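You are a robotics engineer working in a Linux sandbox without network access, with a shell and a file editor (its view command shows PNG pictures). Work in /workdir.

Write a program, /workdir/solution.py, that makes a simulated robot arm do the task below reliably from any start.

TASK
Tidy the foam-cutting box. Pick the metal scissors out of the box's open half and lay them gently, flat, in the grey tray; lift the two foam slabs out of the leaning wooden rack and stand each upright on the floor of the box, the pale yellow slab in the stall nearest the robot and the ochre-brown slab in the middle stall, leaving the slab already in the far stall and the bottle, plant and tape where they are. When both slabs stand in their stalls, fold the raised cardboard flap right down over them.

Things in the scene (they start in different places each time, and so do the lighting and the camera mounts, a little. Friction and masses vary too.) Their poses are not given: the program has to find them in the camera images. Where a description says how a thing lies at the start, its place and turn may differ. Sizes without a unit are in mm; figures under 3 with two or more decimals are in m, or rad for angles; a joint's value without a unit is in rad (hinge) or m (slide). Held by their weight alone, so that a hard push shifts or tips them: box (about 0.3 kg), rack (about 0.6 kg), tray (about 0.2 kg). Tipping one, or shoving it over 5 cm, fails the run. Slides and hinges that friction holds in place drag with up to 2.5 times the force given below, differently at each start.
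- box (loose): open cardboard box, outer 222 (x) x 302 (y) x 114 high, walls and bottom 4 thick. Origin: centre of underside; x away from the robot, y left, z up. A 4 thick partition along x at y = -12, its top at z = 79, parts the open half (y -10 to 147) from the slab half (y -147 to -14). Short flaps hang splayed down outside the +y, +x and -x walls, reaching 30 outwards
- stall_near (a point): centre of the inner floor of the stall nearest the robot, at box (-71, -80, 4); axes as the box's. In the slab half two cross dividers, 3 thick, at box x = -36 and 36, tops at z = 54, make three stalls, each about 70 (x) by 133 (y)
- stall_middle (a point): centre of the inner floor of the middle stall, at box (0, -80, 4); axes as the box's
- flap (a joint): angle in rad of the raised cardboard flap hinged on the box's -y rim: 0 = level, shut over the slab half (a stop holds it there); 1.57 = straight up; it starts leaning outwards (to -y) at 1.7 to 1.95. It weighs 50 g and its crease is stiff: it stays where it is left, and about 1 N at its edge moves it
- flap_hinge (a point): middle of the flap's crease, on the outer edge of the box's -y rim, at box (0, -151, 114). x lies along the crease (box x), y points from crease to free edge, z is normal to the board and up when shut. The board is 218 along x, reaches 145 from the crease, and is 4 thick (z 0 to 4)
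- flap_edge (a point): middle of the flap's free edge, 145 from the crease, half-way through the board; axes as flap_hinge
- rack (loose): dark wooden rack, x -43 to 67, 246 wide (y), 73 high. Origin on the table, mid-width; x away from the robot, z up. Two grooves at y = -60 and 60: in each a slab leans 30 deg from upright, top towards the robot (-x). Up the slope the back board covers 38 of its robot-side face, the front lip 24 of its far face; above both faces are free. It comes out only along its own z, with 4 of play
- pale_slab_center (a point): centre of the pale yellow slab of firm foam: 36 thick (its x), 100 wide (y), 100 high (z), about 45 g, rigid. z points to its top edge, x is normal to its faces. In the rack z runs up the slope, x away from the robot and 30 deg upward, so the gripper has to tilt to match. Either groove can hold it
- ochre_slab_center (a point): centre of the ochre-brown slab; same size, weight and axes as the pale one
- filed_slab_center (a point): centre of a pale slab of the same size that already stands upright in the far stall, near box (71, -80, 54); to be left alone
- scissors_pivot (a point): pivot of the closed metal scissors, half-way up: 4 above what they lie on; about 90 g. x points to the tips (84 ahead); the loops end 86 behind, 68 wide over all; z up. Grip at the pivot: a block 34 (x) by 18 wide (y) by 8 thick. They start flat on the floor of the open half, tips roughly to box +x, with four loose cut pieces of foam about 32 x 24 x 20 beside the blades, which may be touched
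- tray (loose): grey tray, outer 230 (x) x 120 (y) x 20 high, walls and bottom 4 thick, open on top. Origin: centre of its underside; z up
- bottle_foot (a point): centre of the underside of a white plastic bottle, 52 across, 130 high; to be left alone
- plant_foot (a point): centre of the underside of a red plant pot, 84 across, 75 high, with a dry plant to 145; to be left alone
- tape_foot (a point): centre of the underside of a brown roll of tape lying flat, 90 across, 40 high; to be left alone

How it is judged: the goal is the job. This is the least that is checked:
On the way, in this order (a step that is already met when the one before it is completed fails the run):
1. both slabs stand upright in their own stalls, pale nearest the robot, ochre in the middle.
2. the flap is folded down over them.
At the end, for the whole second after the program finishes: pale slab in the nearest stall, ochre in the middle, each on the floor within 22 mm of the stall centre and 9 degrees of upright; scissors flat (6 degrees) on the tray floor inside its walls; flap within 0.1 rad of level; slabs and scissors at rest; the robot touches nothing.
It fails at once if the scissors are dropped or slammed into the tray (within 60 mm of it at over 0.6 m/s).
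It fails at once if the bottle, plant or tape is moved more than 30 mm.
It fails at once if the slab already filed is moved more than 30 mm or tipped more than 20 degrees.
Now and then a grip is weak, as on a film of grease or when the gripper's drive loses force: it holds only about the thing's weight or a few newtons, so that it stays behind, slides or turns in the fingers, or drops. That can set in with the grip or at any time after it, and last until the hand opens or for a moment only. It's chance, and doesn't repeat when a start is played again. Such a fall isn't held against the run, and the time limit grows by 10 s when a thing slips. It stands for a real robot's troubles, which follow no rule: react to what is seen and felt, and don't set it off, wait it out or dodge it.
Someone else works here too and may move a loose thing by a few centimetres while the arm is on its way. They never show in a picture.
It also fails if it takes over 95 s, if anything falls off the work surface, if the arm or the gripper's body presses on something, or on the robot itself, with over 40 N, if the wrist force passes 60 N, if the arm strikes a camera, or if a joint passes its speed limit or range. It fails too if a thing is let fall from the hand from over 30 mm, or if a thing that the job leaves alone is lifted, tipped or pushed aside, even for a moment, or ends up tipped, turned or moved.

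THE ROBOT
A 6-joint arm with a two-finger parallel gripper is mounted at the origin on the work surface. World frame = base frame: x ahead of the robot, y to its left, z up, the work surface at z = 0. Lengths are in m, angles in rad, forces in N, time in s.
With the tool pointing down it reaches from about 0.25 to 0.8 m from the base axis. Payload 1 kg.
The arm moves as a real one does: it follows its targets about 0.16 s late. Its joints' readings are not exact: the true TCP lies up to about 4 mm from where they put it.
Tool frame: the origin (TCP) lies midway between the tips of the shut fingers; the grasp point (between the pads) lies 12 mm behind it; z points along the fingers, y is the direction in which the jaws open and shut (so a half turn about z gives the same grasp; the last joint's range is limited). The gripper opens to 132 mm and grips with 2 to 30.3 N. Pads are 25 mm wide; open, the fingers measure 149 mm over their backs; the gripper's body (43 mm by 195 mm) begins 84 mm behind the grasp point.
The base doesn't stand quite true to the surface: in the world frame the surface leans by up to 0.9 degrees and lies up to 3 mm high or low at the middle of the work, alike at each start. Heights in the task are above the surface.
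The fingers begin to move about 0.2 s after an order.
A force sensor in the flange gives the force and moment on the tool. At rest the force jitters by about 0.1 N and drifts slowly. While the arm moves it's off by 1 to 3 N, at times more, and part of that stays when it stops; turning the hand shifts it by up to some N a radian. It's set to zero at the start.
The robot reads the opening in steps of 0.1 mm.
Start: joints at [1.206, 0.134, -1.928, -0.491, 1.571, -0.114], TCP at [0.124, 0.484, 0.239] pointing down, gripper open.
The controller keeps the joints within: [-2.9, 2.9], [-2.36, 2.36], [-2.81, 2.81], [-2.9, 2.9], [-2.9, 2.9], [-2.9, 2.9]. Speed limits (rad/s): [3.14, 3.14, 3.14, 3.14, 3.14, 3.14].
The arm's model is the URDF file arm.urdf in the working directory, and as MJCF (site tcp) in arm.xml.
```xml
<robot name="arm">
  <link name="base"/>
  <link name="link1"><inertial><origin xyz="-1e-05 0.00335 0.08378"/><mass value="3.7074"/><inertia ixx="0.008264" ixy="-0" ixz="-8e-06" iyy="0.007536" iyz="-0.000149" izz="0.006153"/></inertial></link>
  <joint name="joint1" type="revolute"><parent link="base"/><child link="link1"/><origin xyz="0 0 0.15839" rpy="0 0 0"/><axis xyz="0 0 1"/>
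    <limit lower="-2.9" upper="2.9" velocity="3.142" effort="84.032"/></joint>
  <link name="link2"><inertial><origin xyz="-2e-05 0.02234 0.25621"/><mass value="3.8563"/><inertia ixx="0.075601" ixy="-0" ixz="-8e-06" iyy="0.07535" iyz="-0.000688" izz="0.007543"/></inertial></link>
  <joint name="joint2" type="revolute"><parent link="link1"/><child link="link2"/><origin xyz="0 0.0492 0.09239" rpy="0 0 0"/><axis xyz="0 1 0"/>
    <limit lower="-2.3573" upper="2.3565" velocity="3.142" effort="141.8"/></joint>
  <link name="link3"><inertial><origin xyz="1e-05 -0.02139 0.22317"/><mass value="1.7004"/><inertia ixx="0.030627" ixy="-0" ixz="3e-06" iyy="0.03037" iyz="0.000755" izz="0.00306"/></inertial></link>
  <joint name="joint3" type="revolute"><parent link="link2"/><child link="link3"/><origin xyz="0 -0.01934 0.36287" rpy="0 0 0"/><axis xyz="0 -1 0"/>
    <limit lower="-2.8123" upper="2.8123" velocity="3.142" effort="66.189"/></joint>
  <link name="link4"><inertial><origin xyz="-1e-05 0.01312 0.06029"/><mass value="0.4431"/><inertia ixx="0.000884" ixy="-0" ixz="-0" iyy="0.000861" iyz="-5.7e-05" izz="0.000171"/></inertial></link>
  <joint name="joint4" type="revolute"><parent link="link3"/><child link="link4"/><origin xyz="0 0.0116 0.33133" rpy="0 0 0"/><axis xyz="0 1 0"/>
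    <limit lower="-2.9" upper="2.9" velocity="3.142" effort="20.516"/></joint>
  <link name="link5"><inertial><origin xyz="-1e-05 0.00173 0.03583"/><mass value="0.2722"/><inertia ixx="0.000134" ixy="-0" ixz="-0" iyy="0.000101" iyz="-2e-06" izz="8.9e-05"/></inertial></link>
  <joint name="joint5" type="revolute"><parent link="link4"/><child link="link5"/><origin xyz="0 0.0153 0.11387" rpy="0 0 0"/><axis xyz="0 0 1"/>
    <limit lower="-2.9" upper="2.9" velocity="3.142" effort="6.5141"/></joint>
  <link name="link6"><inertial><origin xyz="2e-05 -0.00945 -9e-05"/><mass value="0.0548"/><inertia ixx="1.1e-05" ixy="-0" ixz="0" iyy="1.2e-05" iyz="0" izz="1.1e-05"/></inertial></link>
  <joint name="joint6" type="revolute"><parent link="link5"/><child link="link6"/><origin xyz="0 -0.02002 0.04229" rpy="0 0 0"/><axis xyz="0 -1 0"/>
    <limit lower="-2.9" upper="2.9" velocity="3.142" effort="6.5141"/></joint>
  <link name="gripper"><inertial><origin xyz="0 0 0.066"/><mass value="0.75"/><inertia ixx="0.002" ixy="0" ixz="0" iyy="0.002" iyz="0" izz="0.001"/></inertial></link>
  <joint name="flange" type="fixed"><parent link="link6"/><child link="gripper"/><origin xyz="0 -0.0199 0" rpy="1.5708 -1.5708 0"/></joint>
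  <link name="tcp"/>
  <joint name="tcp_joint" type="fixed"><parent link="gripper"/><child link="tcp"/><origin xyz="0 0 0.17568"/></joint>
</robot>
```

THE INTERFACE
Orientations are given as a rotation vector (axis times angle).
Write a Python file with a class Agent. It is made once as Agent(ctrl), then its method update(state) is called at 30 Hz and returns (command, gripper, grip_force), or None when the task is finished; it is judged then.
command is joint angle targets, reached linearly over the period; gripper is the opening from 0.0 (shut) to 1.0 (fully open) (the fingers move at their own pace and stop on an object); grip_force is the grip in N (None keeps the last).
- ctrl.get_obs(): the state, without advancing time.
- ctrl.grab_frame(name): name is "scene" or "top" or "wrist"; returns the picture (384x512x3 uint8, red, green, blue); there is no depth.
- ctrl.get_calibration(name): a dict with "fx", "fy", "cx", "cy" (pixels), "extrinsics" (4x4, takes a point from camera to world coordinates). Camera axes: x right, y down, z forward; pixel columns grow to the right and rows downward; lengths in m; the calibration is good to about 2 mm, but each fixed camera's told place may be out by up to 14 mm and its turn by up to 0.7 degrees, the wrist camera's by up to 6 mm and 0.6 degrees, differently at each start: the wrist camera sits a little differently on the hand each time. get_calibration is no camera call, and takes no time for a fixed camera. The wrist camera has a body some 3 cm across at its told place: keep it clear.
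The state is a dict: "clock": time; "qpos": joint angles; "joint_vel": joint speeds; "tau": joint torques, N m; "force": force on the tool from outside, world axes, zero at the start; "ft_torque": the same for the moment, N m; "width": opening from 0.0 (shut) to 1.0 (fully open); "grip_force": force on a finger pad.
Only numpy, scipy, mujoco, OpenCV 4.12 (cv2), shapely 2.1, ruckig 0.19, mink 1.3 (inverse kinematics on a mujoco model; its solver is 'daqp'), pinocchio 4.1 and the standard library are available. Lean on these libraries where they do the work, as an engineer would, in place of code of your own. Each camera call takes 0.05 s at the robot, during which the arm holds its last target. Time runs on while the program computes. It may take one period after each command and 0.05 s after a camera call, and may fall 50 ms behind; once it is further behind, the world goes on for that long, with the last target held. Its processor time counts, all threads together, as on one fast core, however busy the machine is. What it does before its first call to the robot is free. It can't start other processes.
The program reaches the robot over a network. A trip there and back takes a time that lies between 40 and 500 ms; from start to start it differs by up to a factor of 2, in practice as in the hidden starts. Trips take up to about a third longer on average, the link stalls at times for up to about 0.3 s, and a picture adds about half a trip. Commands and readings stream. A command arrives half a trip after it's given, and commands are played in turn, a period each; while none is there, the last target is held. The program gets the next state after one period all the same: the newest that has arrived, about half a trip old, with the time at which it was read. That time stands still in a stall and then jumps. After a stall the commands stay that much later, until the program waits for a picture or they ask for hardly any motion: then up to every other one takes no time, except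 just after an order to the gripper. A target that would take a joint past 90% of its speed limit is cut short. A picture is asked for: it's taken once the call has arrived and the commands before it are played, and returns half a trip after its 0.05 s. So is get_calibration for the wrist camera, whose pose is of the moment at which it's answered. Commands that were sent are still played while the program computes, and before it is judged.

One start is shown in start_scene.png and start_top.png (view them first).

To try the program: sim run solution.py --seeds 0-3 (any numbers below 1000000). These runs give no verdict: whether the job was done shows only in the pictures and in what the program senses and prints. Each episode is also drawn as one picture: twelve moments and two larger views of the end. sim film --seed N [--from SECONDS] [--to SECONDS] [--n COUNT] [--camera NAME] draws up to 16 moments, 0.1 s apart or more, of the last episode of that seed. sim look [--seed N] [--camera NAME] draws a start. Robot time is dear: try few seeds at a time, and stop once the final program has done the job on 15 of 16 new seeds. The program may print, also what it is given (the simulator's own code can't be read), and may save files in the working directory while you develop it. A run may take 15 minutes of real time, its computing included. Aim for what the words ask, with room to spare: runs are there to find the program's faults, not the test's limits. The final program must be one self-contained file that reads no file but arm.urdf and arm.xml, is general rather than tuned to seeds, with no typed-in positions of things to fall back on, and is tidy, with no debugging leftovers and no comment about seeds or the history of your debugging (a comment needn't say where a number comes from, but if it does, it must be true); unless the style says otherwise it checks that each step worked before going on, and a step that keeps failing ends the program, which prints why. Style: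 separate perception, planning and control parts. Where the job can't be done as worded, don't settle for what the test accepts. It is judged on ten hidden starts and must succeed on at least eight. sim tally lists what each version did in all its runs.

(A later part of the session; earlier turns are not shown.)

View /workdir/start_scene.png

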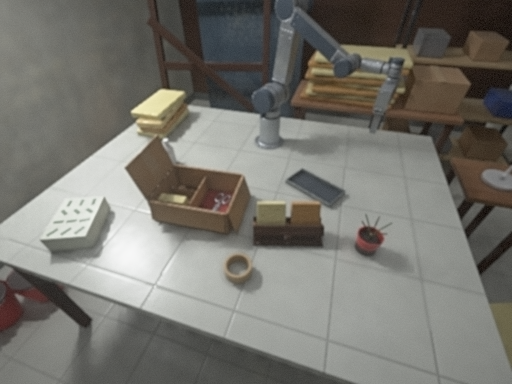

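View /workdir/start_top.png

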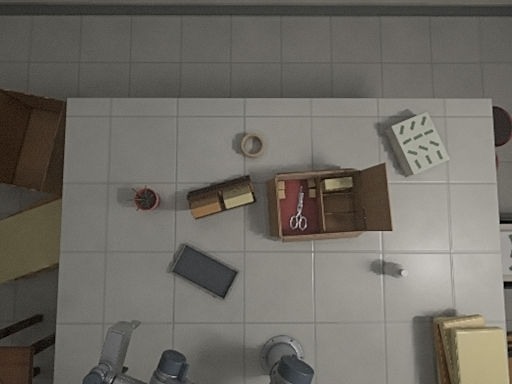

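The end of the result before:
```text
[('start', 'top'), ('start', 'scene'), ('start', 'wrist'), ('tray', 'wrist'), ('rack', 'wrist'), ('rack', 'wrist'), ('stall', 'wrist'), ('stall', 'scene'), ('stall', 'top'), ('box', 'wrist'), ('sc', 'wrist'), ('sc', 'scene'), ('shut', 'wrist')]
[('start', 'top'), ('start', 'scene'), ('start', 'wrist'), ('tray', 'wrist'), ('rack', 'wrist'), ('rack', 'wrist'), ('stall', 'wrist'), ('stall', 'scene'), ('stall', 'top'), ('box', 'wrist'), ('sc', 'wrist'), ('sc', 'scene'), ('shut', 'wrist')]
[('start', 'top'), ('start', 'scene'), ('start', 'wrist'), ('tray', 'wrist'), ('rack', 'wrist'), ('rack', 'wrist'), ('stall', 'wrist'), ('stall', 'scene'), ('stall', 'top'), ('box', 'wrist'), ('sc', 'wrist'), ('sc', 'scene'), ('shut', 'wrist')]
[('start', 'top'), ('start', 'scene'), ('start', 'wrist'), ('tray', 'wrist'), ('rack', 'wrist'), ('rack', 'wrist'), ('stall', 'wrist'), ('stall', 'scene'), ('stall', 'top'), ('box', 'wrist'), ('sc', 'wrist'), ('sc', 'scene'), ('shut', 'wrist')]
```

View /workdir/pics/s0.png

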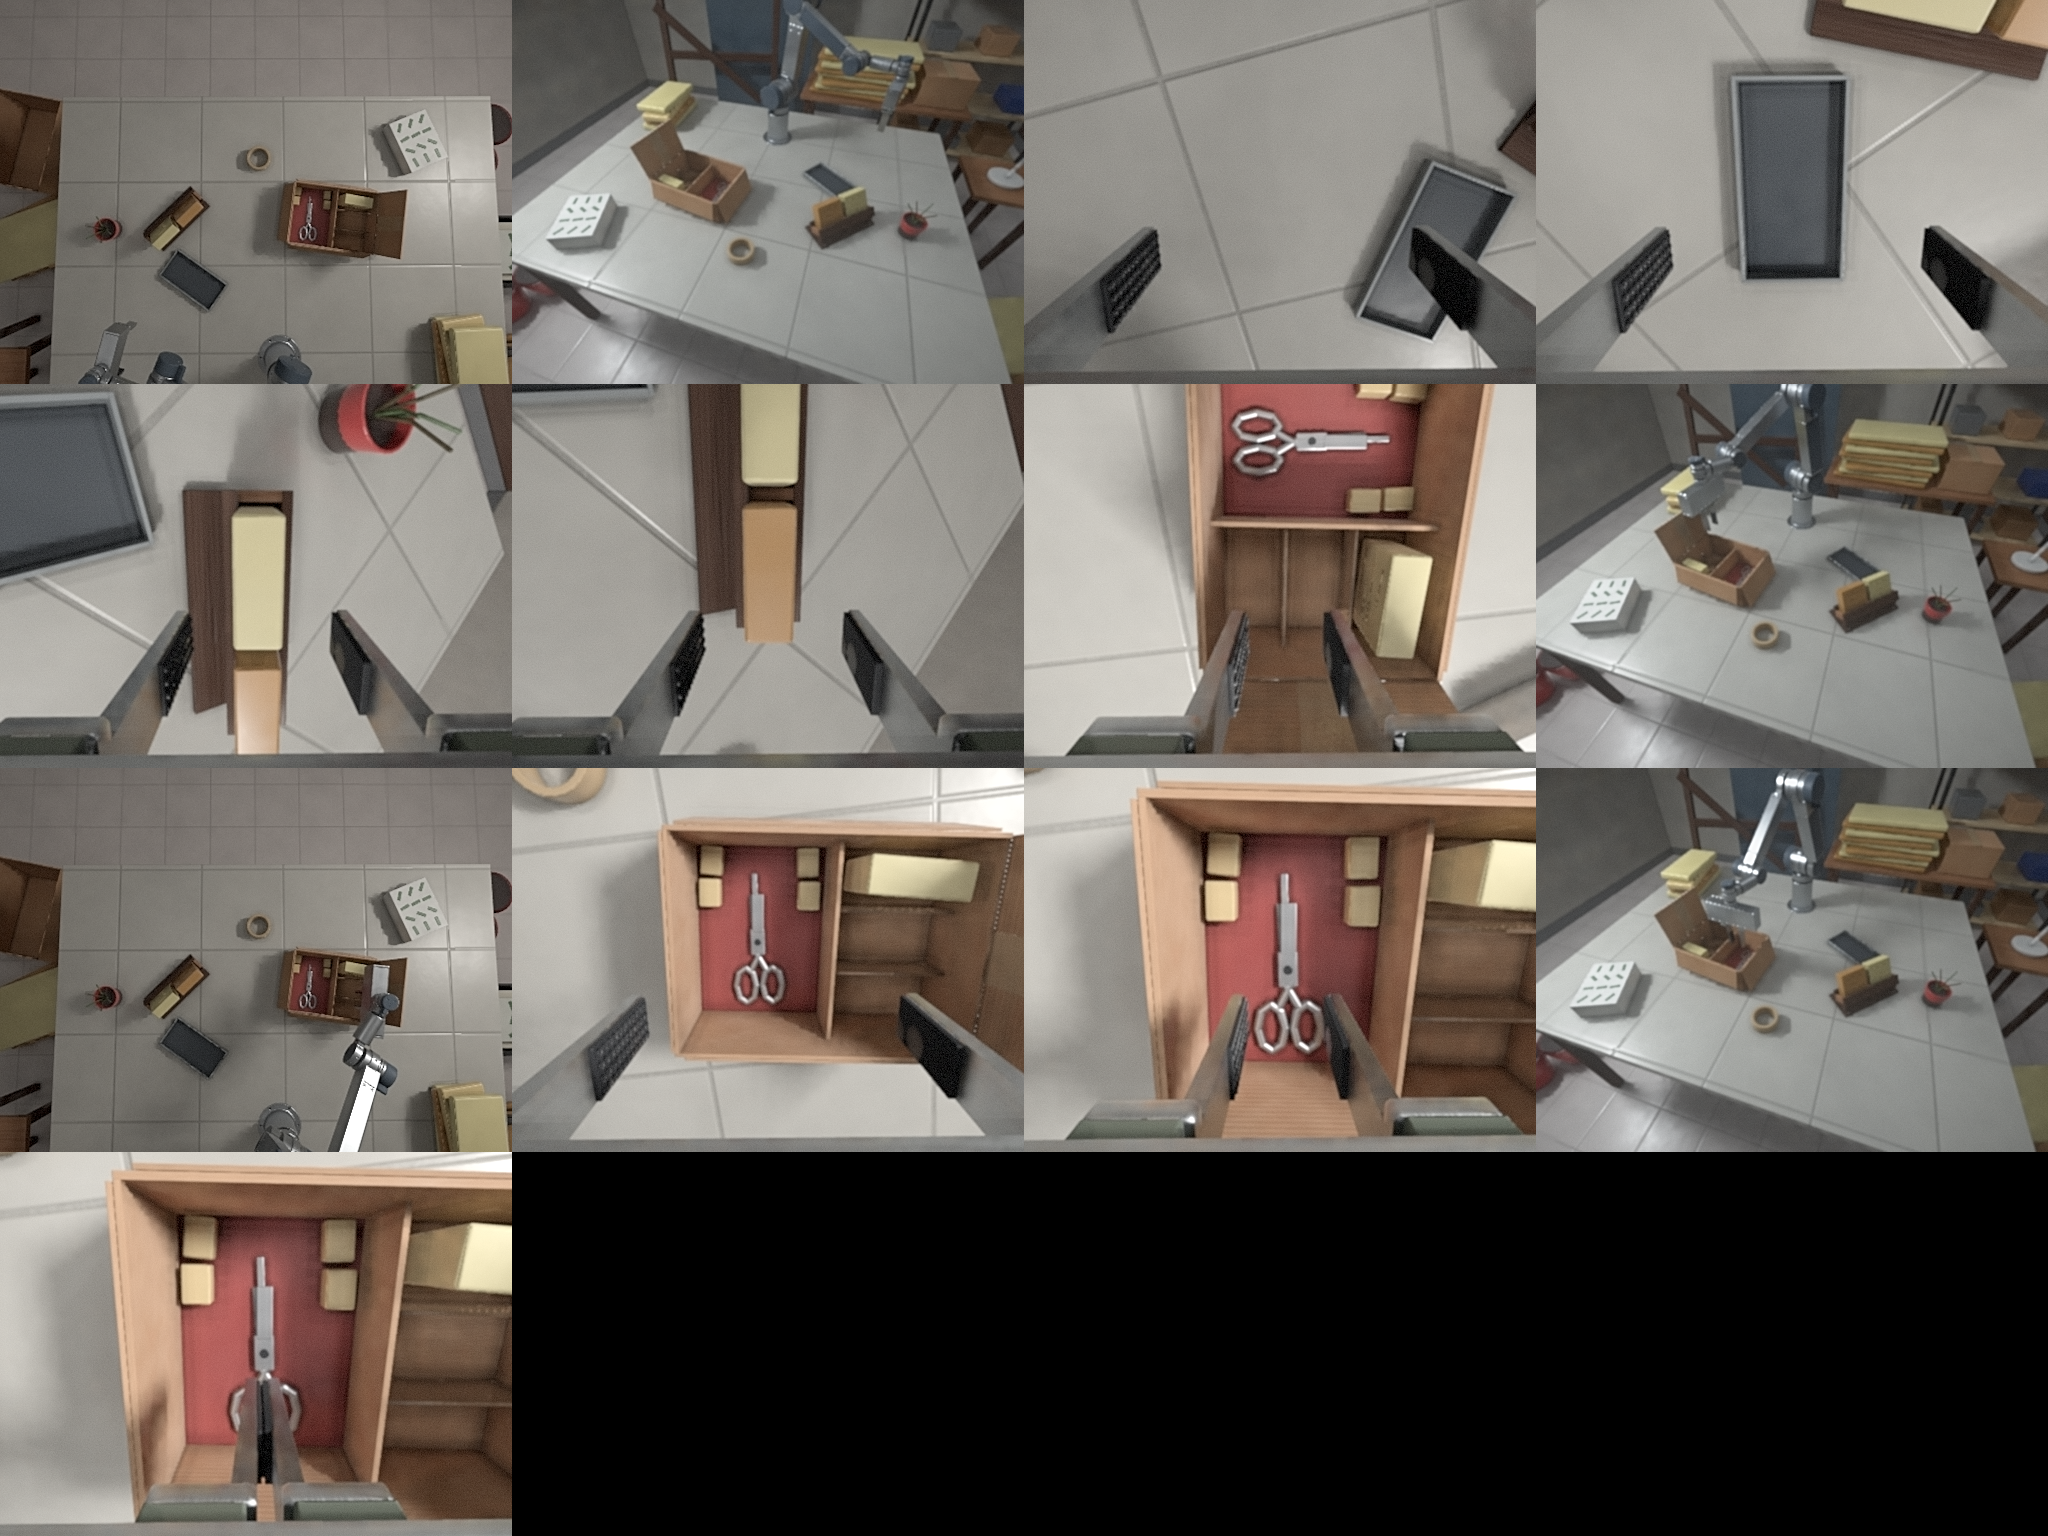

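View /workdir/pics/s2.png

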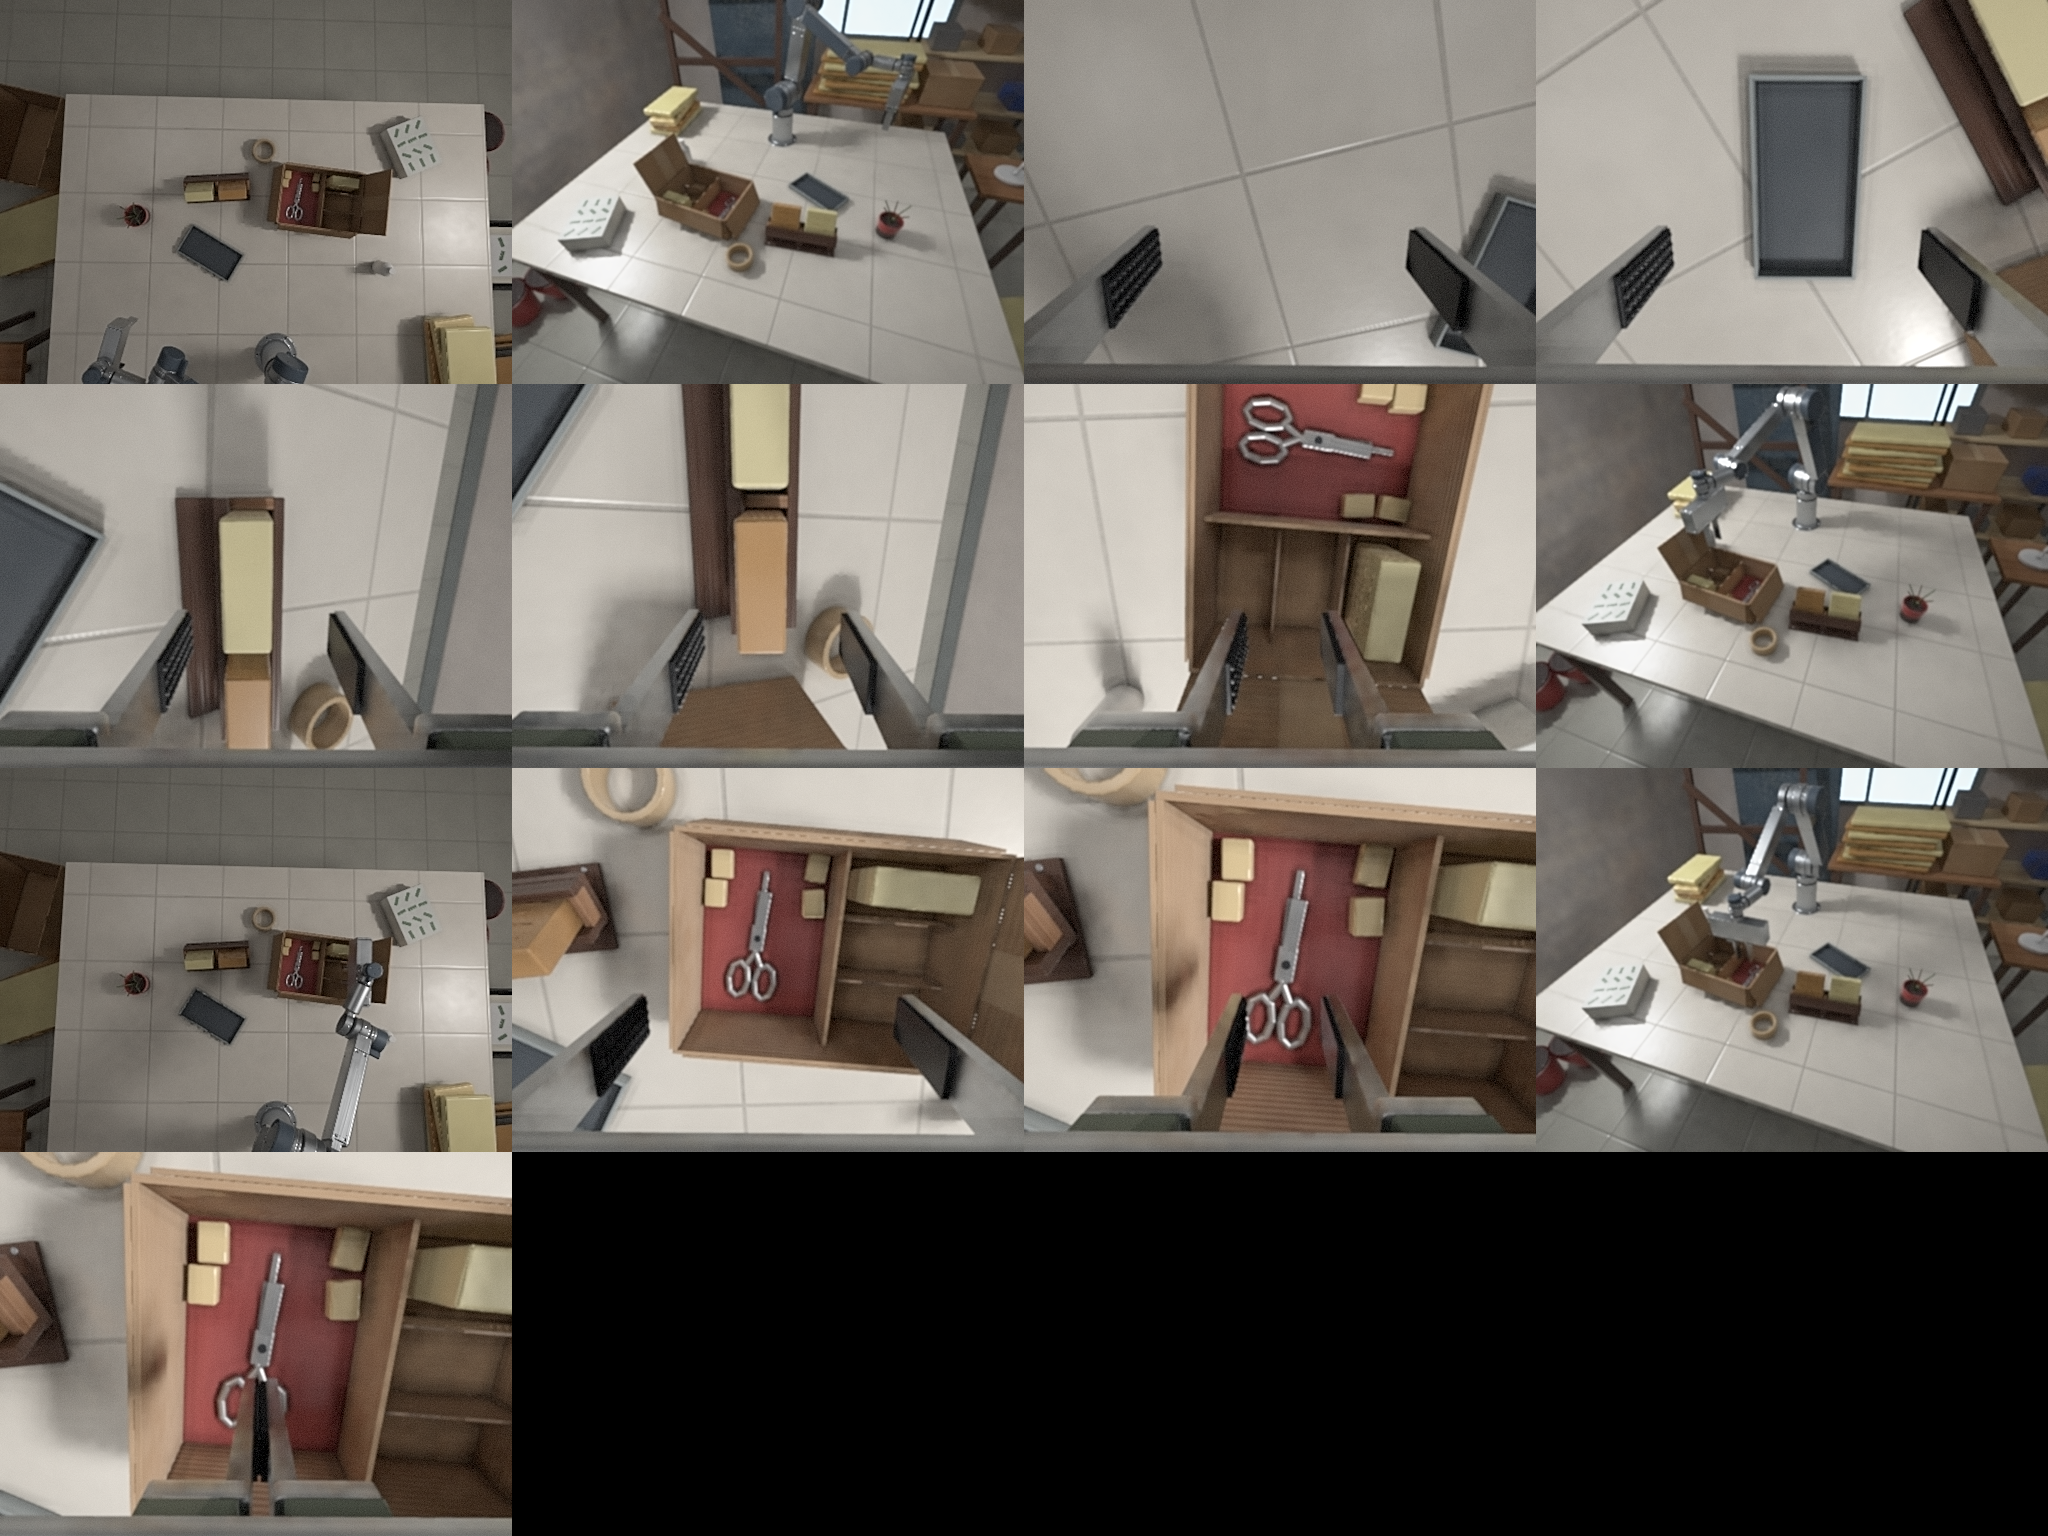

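```bash
cd /workdir; cat > dev/z.py <<'E'
import pickle,sys,cv2,numpy as np,glob
F=sorted(glob.glob('data/survey*'))
rows=[]
for f in F[:3]:
    d,log=pickle.load(open(f,'rb'))
    g=lambda i,a,b,c,e,s:cv2.resize((255*(d[i]['im'][a:b,c:e,::-1]/255.)**0.7).astype(np.uint8),None,fx=s,fy=s,interpolation=cv2.INTER_CUBIC)
    rows.append(np.hstack([g(2,214,384,40,180,3),g(2,214,384,360,500,3),g(12,214,384,190,340,3),g(10,94,264,200,330,3),g(10,214,384,200,330,3)]))
cv2.imwrite('pics/m.png',np.vstack(rows))
d,log=pickle.load(open(F[0],'rb'))
for x in d: print(x['tag'],x['st']['width']*132,(x['st']['qpos']-x['q']).round(4),x['st']['force'].round(2), (np.linalg.inv(x['T'])@x['cal']['extrinsics'])[:3,3].round(5))
E
python dev/z.py
```

View /workdir/pics/m.png

```text
start 132.0400606980273 [ 0.      0.      0.0001  0.     -0.      0.0001] [ 0.05 -0.08 -0.16] [-0.2738   0.46891 -1.0666 ]
start 132.0400606980273 [ 0.      0.      0.0001 -0.      0.      0.    ] [-0.07 -0.01  0.16] [ 0.08025  1.08829 -0.55855]
start 132.0400606980273 [-0.     -0.      0.0001 -0.      0.      0.0001] [ 0.35 -0.   -0.24] [ 0.06833 -0.00047 -0.15627]
tray 132.0400606980273 [ 0.0005 -0.0002  0.0001  0.0001  0.      0.    ] [ 2.98 -0.83 -0.09] [ 0.06834 -0.00049 -0.15635]
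rack 72.55793626707133 [ 0.0005 -0.0005 -0.0005  0.     -0.0002 -0.    ] [-8.24 -2.59 -0.47] [ 0.0683  -0.00044 -0.15631]
rack 72.55793626707133 [ 0.0005 -0.0001 -0.0001 -0.0002  0.     -0.0001] [-8.06 -1.73 -0.09] [ 0.06834 -0.00045 -0.15629]
stall 39.61201820940819 [ 0.001  -0.0001  0.0001  0.0002 -0.     -0.    ] [-1.11  0.32  0.34] [ 0.06834 -0.00044 -0.15634]
stall 39.61201820940819 [ 0.0002 -0.0001  0.0001  0.0001 -0.      0.    ] [-1.16 -0.22  0.3 ] [ 0.60641  0.6638  -0.57635]
stall 39.61201820940819 [-0.     -0.      0.      0.     -0.0001  0.    ] [-1.16  0.25  0.22] [ 0.34127  0.00181 -1.08498]
box 132.0400606980273 [-0.0003  0.0013 -0.0005 -0.0003 -0.     -0.0001] [ 7.26 -9.11 -0.15] [ 0.06835 -0.00046 -0.1563 ]
sc 39.61201820940819 [-0.0001 -0.0005  0.0004  0.0002 -0.0001  0.    ] [ 6.89 -8.86  0.1 ] [ 0.06834 -0.00044 -0.15636]
sc 39.61201820940819 [-0.0001 -0.0003  0.0002  0.0001 -0.      0.    ] [ 6.74 -9.2  -0.14] [ 0.62382 -0.47669 -0.66599]
shut 0.5127769347496206 [-0.0001  0.     -0.     -0.     -0.     -0.    ] [ 6.75 -8.92  0.07] [ 0.06833 -0.00046 -0.15631]
```

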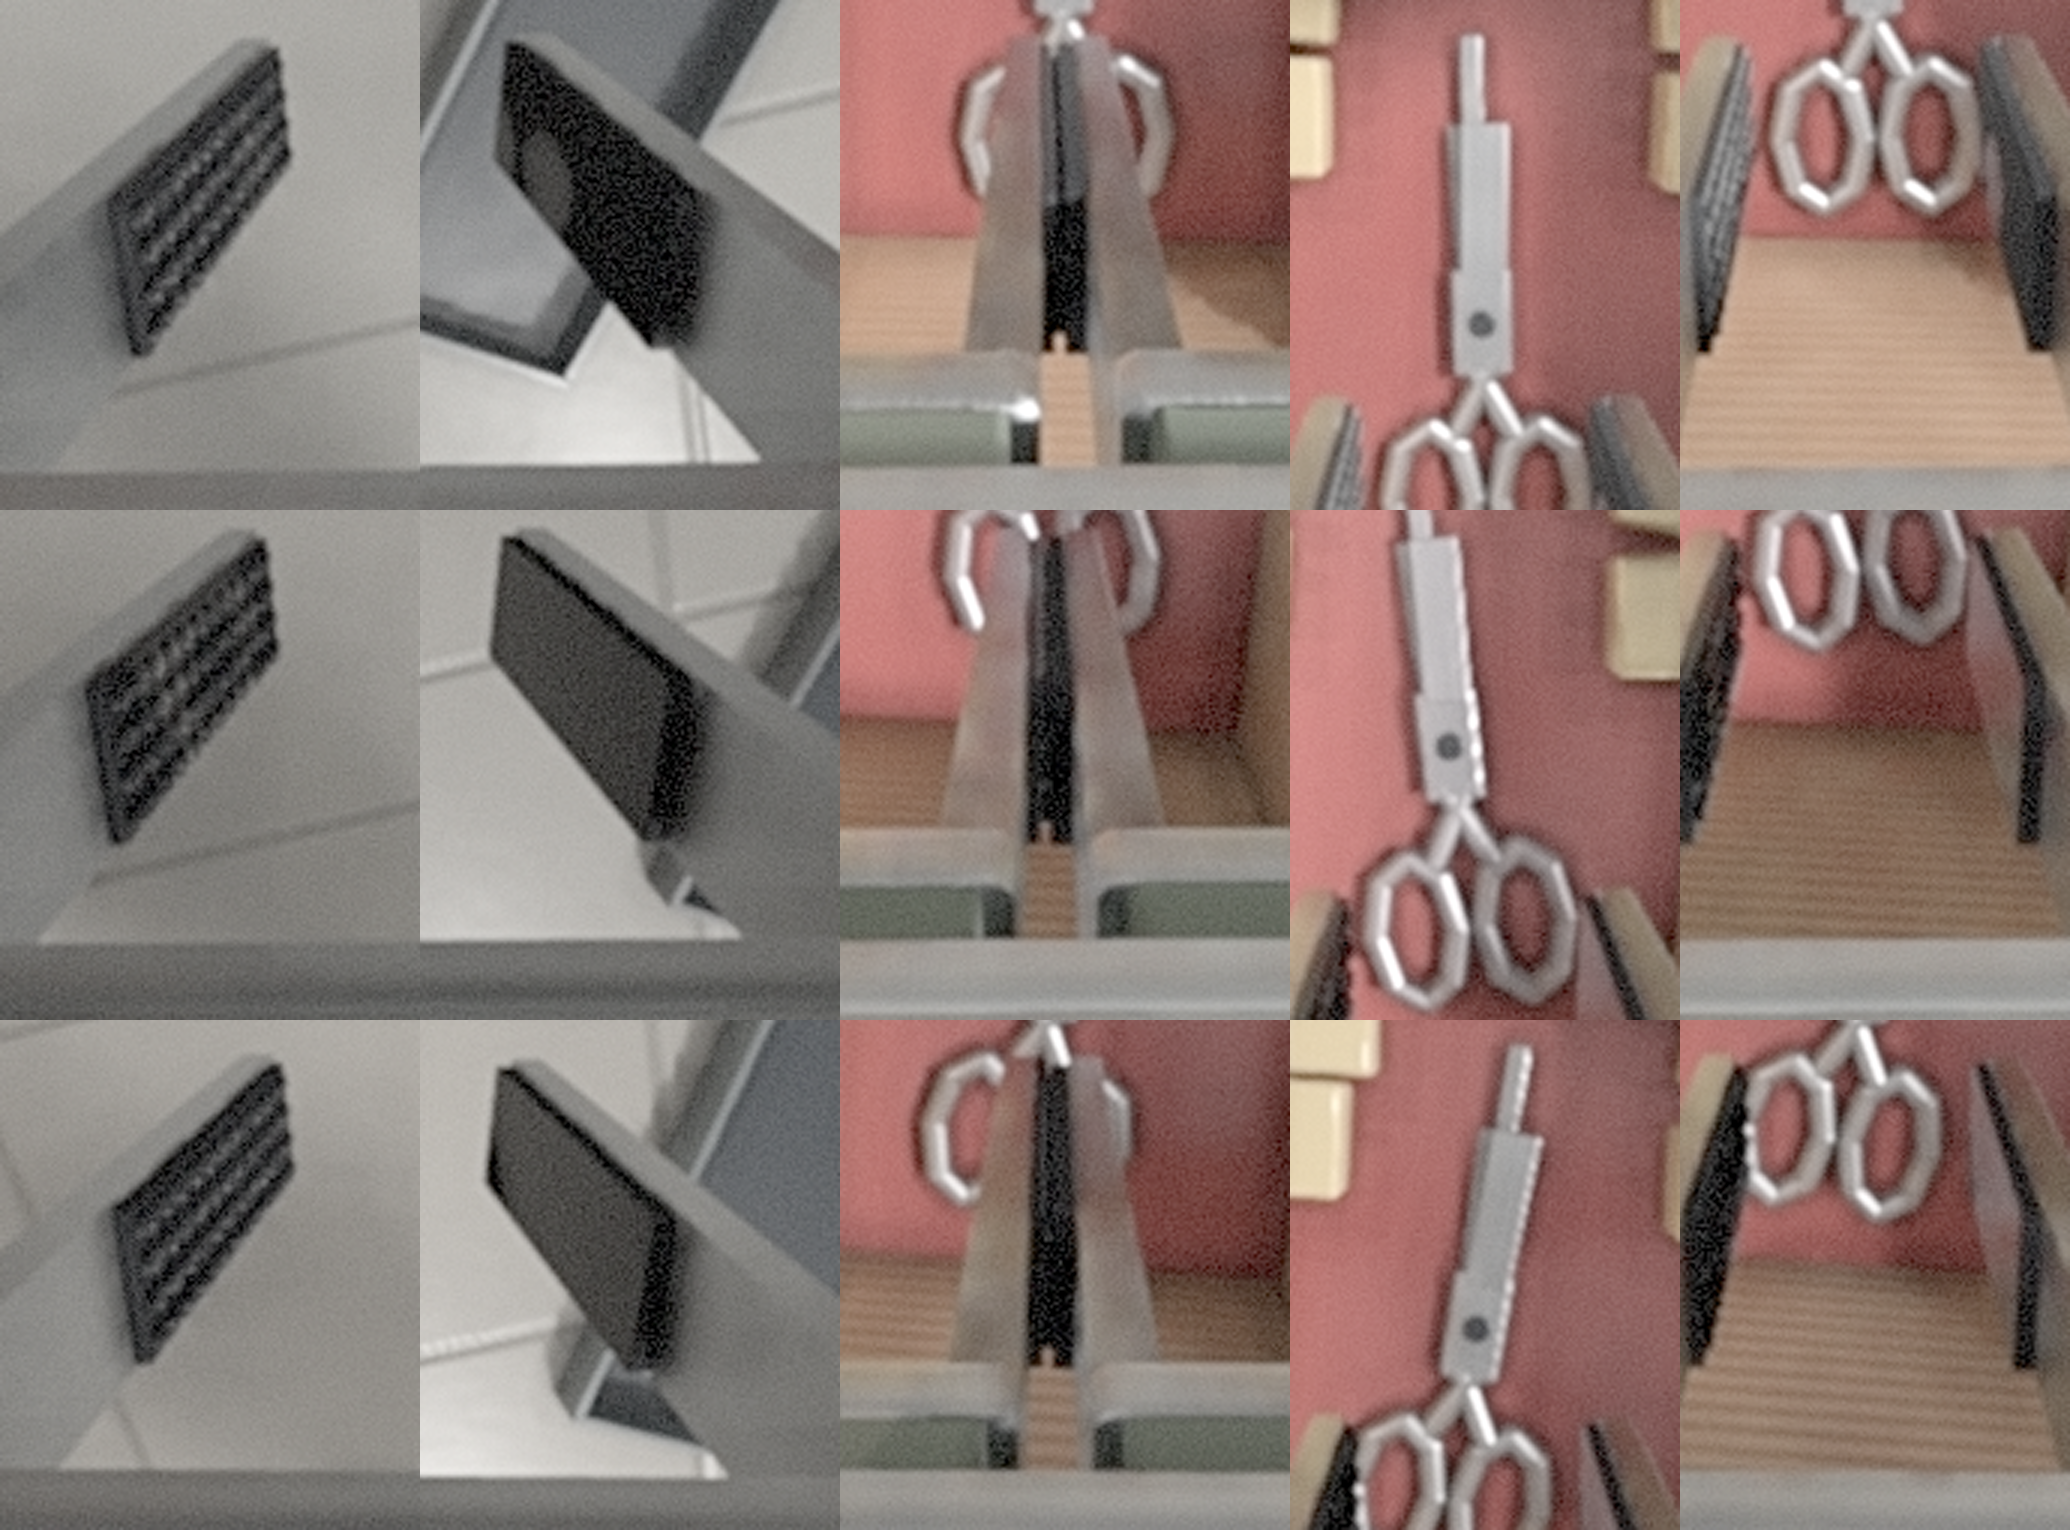

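```bash
cd /workdir; cat > dev/p0_head.py <<'E'
"""Tidy the foam-cutting box: scissors into the tray, slabs into their stalls, flap shut.

Parts, in order: geometry, perception, planning, control, and the task that ties them together.
Lengths are in m and angles in rad. A pose is a 4x4 matrix that takes a point to the world frame.
"""
from collections import deque
from itertools import product

import cv2
import mink
import mujoco
import numpy as np
import ruckig
from scipy.spatial.transform import Rotation

cv2.setNumThreads(1)

# ======================================================================================
# Geometry
# ======================================================================================
MM = 1e-3
DEG = np.pi / 180
DT = 1 / 30


def shift(x=0.0, y=0.0, z=0.0):
    pose = np.eye(4)
    pose[:3, 3] = x, y, z
    return pose


def turn(x=0.0, y=0.0, z=0.0):
    """The pose turned by the rotation vector (x, y, z)."""
    pose = np.eye(4)
    pose[:3, :3] = Rotation.from_rotvec([x, y, z]).as_matrix()
    return pose


def apply(pose, points):
    return np.asarray(points) @ pose[:3, :3].T + pose[:3, 3]


def inverse(pose):
    return np.linalg.inv(pose)


def rotvec(pose):
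    return Rotation.from_matrix(pose[:3, :3]).as_rotvec()


def heading(pose):
    return np.arctan2(pose[1, 0], pose[0, 0])


def level(pose):
    """The pose with its lean taken out."""
    return shift(*pose[:3, 3]) @ turn(z=heading(pose))


def wrap(angle, period=2 * np.pi):
    return (angle + period / 2) % period - period / 2


def distance(a, b):
    return np.linalg.norm(a[:3, 3] - b[:3, 3])


E
cat > dev/p1_core.py <<'E'
# ======================================================================================
# Perception: pictures, wire models, and fitting one to the other
# ======================================================================================
def block(x, y, z):
    """A cuboid from its (low, high) bounds in mm."""
    return np.array([x, y, z], float).T * MM


def outline(corners, closed=True):
    """The straight edges through a list of corners in mm."""
    corners = [np.array(c, float) * MM for c in corners]
    return list(zip(corners, corners[1:] + (corners[:1] if closed else [])))


def rectangle(x, y, z):
    return outline([(x[0], y[0], z), (x[1], y[0], z), (x[1], y[1], z), (x[0], y[1], z)])


def line(a, b):
    return outline([a, b], closed=False)


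class Wire:
    """A thing's edges, sampled evenly, and the cuboids with which it hides them."""

    def __init__(self, edges, blocks=(), spacing=8 * MM):
        points, tangents = [], []
        for a, b in edges:
            length = np.linalg.norm(b - a)
            count = max(2, round(length / spacing))
            points.append(a + np.outer((np.arange(count) + 0.5) / count, b - a))
            tangents.append(np.tile((b - a) / length, (count, 1)))
        self.points, self.tangents = np.vstack(points), np.vstack(tangents)
        self.blocks = list(blocks)


def hidden(eye, points, pose, blocks):
    """Which of the points lie behind one of the cuboids, which are given in the frame of pose."""
    if not len(blocks):
        return np.zeros(len(points), bool)
    to_local = inverse(pose)
    eye = apply(to_local, eye)
    rays = apply(to_local, points) - eye
    rays[np.abs(rays) < 1e-9] = 1e-9
    hits = (np.array(blocks)[:, :, None, :] - eye) / rays
    enter, leave = hits.min(1).max(2), hits.max(1).min(2)
    slack = 1.5 * MM / np.linalg.norm(rays, axis=1)
    return ((enter + 0.2 * slack < leave) & (enter < 1 - slack) & (leave > 0)).any(0)


class View:
    """A picture with its camera, and the things near the camera that block its sight."""

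    DIRECTIONS = 8

    def __init__(self, image, calibration, pose, screens=()):
        self.rgb = image.astype(np.float32)
        self.focal = np.array([calibration["fx"], calibration["fy"]])
        self.centre = np.array([calibration["cx"], calibration["cy"]])
        self.pose = pose
        self.screens = list(screens)
        self.size = np.array(image.shape[1::-1])
        self.tone = cv2.GaussianBlur(np.log(self.rgb + 25), (0, 0), 0.8)
        self._edge_maps = None

    @property
    def eye(self):
        return self.pose[:3, 3]

    def project(self, points):
        local = apply(inverse(self.pose), points)
        return local[..., :2] / np.maximum(local[..., 2:], 1e-3) * self.focal + self.centre

    def cast(self, pixels, height):
        """Where the rays through the pixels meet the level plane at that height."""
        rays = np.c_[(pixels - self.centre) / self.focal, np.ones(len(pixels))] @ self.pose[:3, :3].T
        return self.eye + rays * ((height - self.eye[2]) / rays[:, 2:])

    def sees(self, points, screens=()):
        pixels = self.project(points)
        seen = ((pixels > 4) & (pixels < self.size - 5)).all(1)
        for pose, blocks in [*self.screens, *screens]:
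            seen &= ~hidden(self.eye, points, pose, blocks)
        return seen

    def sample(self, image, pixels):
        pixels = pixels.astype(np.float32)
        return cv2.remap(image, pixels[..., 0], pixels[..., 1], cv2.INTER_LINEAR,
                         borderMode=cv2.BORDER_REPLICATE)

    def colours(self, points):
        return self.sample(self.rgb, self.project(points)[None])[0]

    def edge_maps(self):
        """Blurred edge strength at half size, one map for each direction of the edge's normal."""
        if self._edge_maps is None:
            gx = cv2.Sobel(self.tone, cv2.CV_32F, 1, 0, scale=1 / 8)
            gy = cv2.Sobel(self.tone, cv2.CV_32F, 0, 1, scale=1 / 8)
            mean = np.full((1, 3), 1 / 3, np.float32)
            xx, xy, yy = (cv2.transform(m, mean) for m in (gx * gx, gx * gy, gy * gy))
            maps = []
            for angle in np.arange(self.DIRECTIONS) * np.pi / self.DIRECTIONS:
                c, s = float(np.cos(2 * angle)), float(np.sin(2 * angle))
                across = np.maximum(c * (xx - yy) + 2 * s * xy, 0)
                strength = across / (across + EDGE_CONTRAST ** 2)
                maps.append(cv2.GaussianBlur(cv2.pyrDown(strength), (0, 0), 0.8))
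            self._edge_maps = np.array(maps)
        return self._edge_maps

    def trace(self, wire, pose, screens=()):
        """The wire's visible samples: points in its own frame, pixels, and normals in the picture."""
        points = apply(pose, wire.points)
        seen = self.sees(points, [(pose, wire.blocks), *screens])
        pixels = self.project(points[seen])
        along = self.project(points[seen] + MM * wire.tangents[seen] @ pose[:3, :3].T) - pixels
        along /= np.linalg.norm(along, axis=1, keepdims=True) + 1e-9
        return wire.points[seen], pixels, along[:, ::-1] * [-1, 1]

    def nearest_edges(self, pixels, normals, reach):
        """Offset along each normal to the best edge within reach (pixels), and its strength in 0..1."""
        step = 0.5
        offsets = np.arange(-reach - 2 * step, reach + 2.5 * step, step)
        across = pixels[:, None] + offsets[:, None] * normals[:, None]
        along = (normals[:, ::-1] * [1, -1])[:, None]
        profile = sum(self.sample(self.tone, across + k * along) for k in (-2, 0, 2)) / 3
        slope = np.sqrt(((profile[:, 2:] - profile[:, :-2]) ** 2).mean(2)) / (2 * step)
        before, here, after = slope[:, :-2], slope[:, 1:-1], slope[:, 2:]
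        offsets = offsets[2:-2]
        strength = here ** 2 / (here ** 2 + EDGE_CONTRAST ** 2) * ((here >= before) & (here > after))
        best = (strength * np.exp(-(offsets / reach) ** 2)).argmax(1)
        at = np.arange(len(best)), best
        bend = np.maximum(2 * here[at] - before[at] - after[at], 1e-9)
        return offsets[best] + step * np.clip((after[at] - before[at]) / (2 * bend), -0.5, 0.5), strength[at]


EDGE_CONTRAST = 0.025  # slope of log brightness per pixel at which an edge counts half


def search(view, wire, pose, reach, step, angles, screens=(), keep=4):
    """The best few placings of the wire, slid and turned on the level from the given pose."""
    maps = view.edge_maps()
    slides = np.array(list(product(np.arange(-reach, reach + step / 2, step), repeat=2)))
    slides = np.c_[slides, np.zeros(len(slides))]
    slides_seen = (slides @ view.pose[:3, :3]).astype(np.float32)
    found = []
    for angle in angles:
        turned = shift(*pose[:3, 3]) @ turn(z=angle) @ shift(*-pose[:3, 3]) @ pose
        points, _, normals = view.trace(wire, turned, screens)
        if len(points) < 8:
            continue
        thin = max(1, len(points) // 120)
        points, normals = points[::thin], normals[::thin]
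        bins = np.round(np.arctan2(normals[:, 1], normals[:, 0]) / np.pi * view.DIRECTIONS).astype(int)
        local = apply(inverse(view.pose) @ turned, points).astype(np.float32)
        x, y, z = (local[None, :, k] + slides_seen[:, k, None] for k in range(3))
        u, v = (np.clip((w / z * view.focal[k] + view.centre[k]) / 2 + 0.5, 0, view.size[k] // 2 - 1).astype(int)
                for k, w in enumerate((x, y)))
        score = maps[bins % view.DIRECTIONS, v, u].mean(1)
        found += [(score[k], shift(*slides[k]) @ turned) for k in np.argsort(-score)[:keep]]
    best = []
    for _, candidate in sorted(found, key=lambda item: -item[0]):
        if len(best) < keep and all(distance(candidate, other) > 0.9 * step for other in best):
            best.append(candidate)
    return best


def refine(view, wire, pose, freedom, screens=(), reaches=(5, 4, 3, 2, 2)):
    """Pull the wire onto the picture's edges; returns the pose and the share of it that matches.

    freedom is the expected error of the pose along and about its own axes (6 figures, 0 = known).
    """
    freedom = np.array(freedom, float)
    total = np.zeros(6)
    for reach in reaches:
        points, pixels, normals = view.trace(wire, pose, screens)
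        if len(points) < 8:
            return pose, 0.0
        offsets, strength = view.nearest_edges(pixels, normals, reach)
        motions = [np.tile(axis, (len(points), 1)) for axis in np.eye(3)]
        motions += [np.cross(axis, points) for axis in np.eye(3)]
        moved = view.project(apply(pose, points + 1e-5 * np.array(motions)))
        jacobian = ((moved - pixels) * normals).sum(2).T / 1e-5 * freedom
        change = np.zeros(6)
        for scale in (reach, reach / 2, reach / 3):
            weight = 0.25 * strength / (1 + ((offsets - jacobian @ change) / scale) ** 2) ** 2
            weighted = jacobian.T * weight
            change = np.linalg.solve(weighted @ jacobian + np.eye(6), weighted @ offsets - total)
        total += change
        pose = pose @ shift(*(change * freedom)[:3]) @ turn(*(change * freedom)[3:])
    return pose, match(view, wire, pose, screens)


def match(view, wire, pose, screens=()):
    """The share of the wire's visible samples that lie on an edge of the picture."""
    _, pixels, normals = view.trace(wire, pose, screens)
    if len(pixels) < 8:
        return 0.0
    offsets, strength = view.nearest_edges(pixels, normals, 2)
    return float((strength * np.exp(-(offsets / 1.5) ** 2)).mean())


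def locate(view, wire, pose, freedom, reach, step, angles, screens=()):
    """Search around the pose, refine the best placings, and return the winner with its match."""
    fits = [refine(view, wire, start, freedom, screens)
            for start in [pose, *search(view, wire, pose, reach, step, angles, screens)]]
    return max(fits, key=lambda fit: fit[1])


E
cat > dev/t1.py <<'E'
import pickle,glob,time
exec(open('dev/p0_head.py').read()); exec(open('dev/p1_core.py').read())
np.set_printoptions(precision=2,suppress=True,linewidth=150)
F=sorted(glob.glob('data/survey*'))
def draw(view,items,s=2):
    im=cv2.resize(view.rgb.astype(np.uint8)[...,::-1],None,fx=s,fy=s,interpolation=cv2.INTER_CUBIC)
    for w,p in items:
        for u in view.trace(w,p)[1]: cv2.circle(im,tuple((((u+.5)*s-.5)*8).astype(int)),8,(0,255,0),-1,cv2.LINE_AA,3)
    return im
def padwire(w,L=38):
    e=[]
    for s in(-1,1):
        y=s*w/2
        e+=outline([(-12.5,y,-L),(-12.5,y,0),(12.5,y,0)],False)
    return Wire(e,spacing=2*MM)
if __name__=='__main__':
  ims=[]
  for f in F:
    d,log=pickle.load(open(f,'rb')); x=d[2]
    M=inverse(x['T'])@x['cal']['extrinsics']
    v=View(x['im'],x['cal'],M); w=padwire(132)
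    ims.append(draw(v,[(w,np.eye(4))],4)[860:])
    p,s=refine(v,w,np.eye(4),[.004]*3+[.003]*3,reaches=(10,8,5,3,2,2))
    print(p[:3,3]*1e3,rotvec(p)/DEG,s)
    ims[-1]=draw(v,[(w,p)],4)[860:1400]
  cv2.imwrite('pics/m.png',np.vstack(ims))
E
python dev/t1.py
```

View /workdir/pics/m.png

```text
[-0.54  0.9  -4.71] [ 0.02 -0.   -0.03] 0.920415726431443
[ 2.79 -0.63 -5.63] [ 0.01 -0.    0.  ] 0.9007254667173527
[-1.72 -0.11 -1.54] [-0.03  0.01  0.04] 0.7024824935022084
[ 0.02 -4.87 -4.12] [ 0.03  0.01 -0.03] 0.9525151423192317
```

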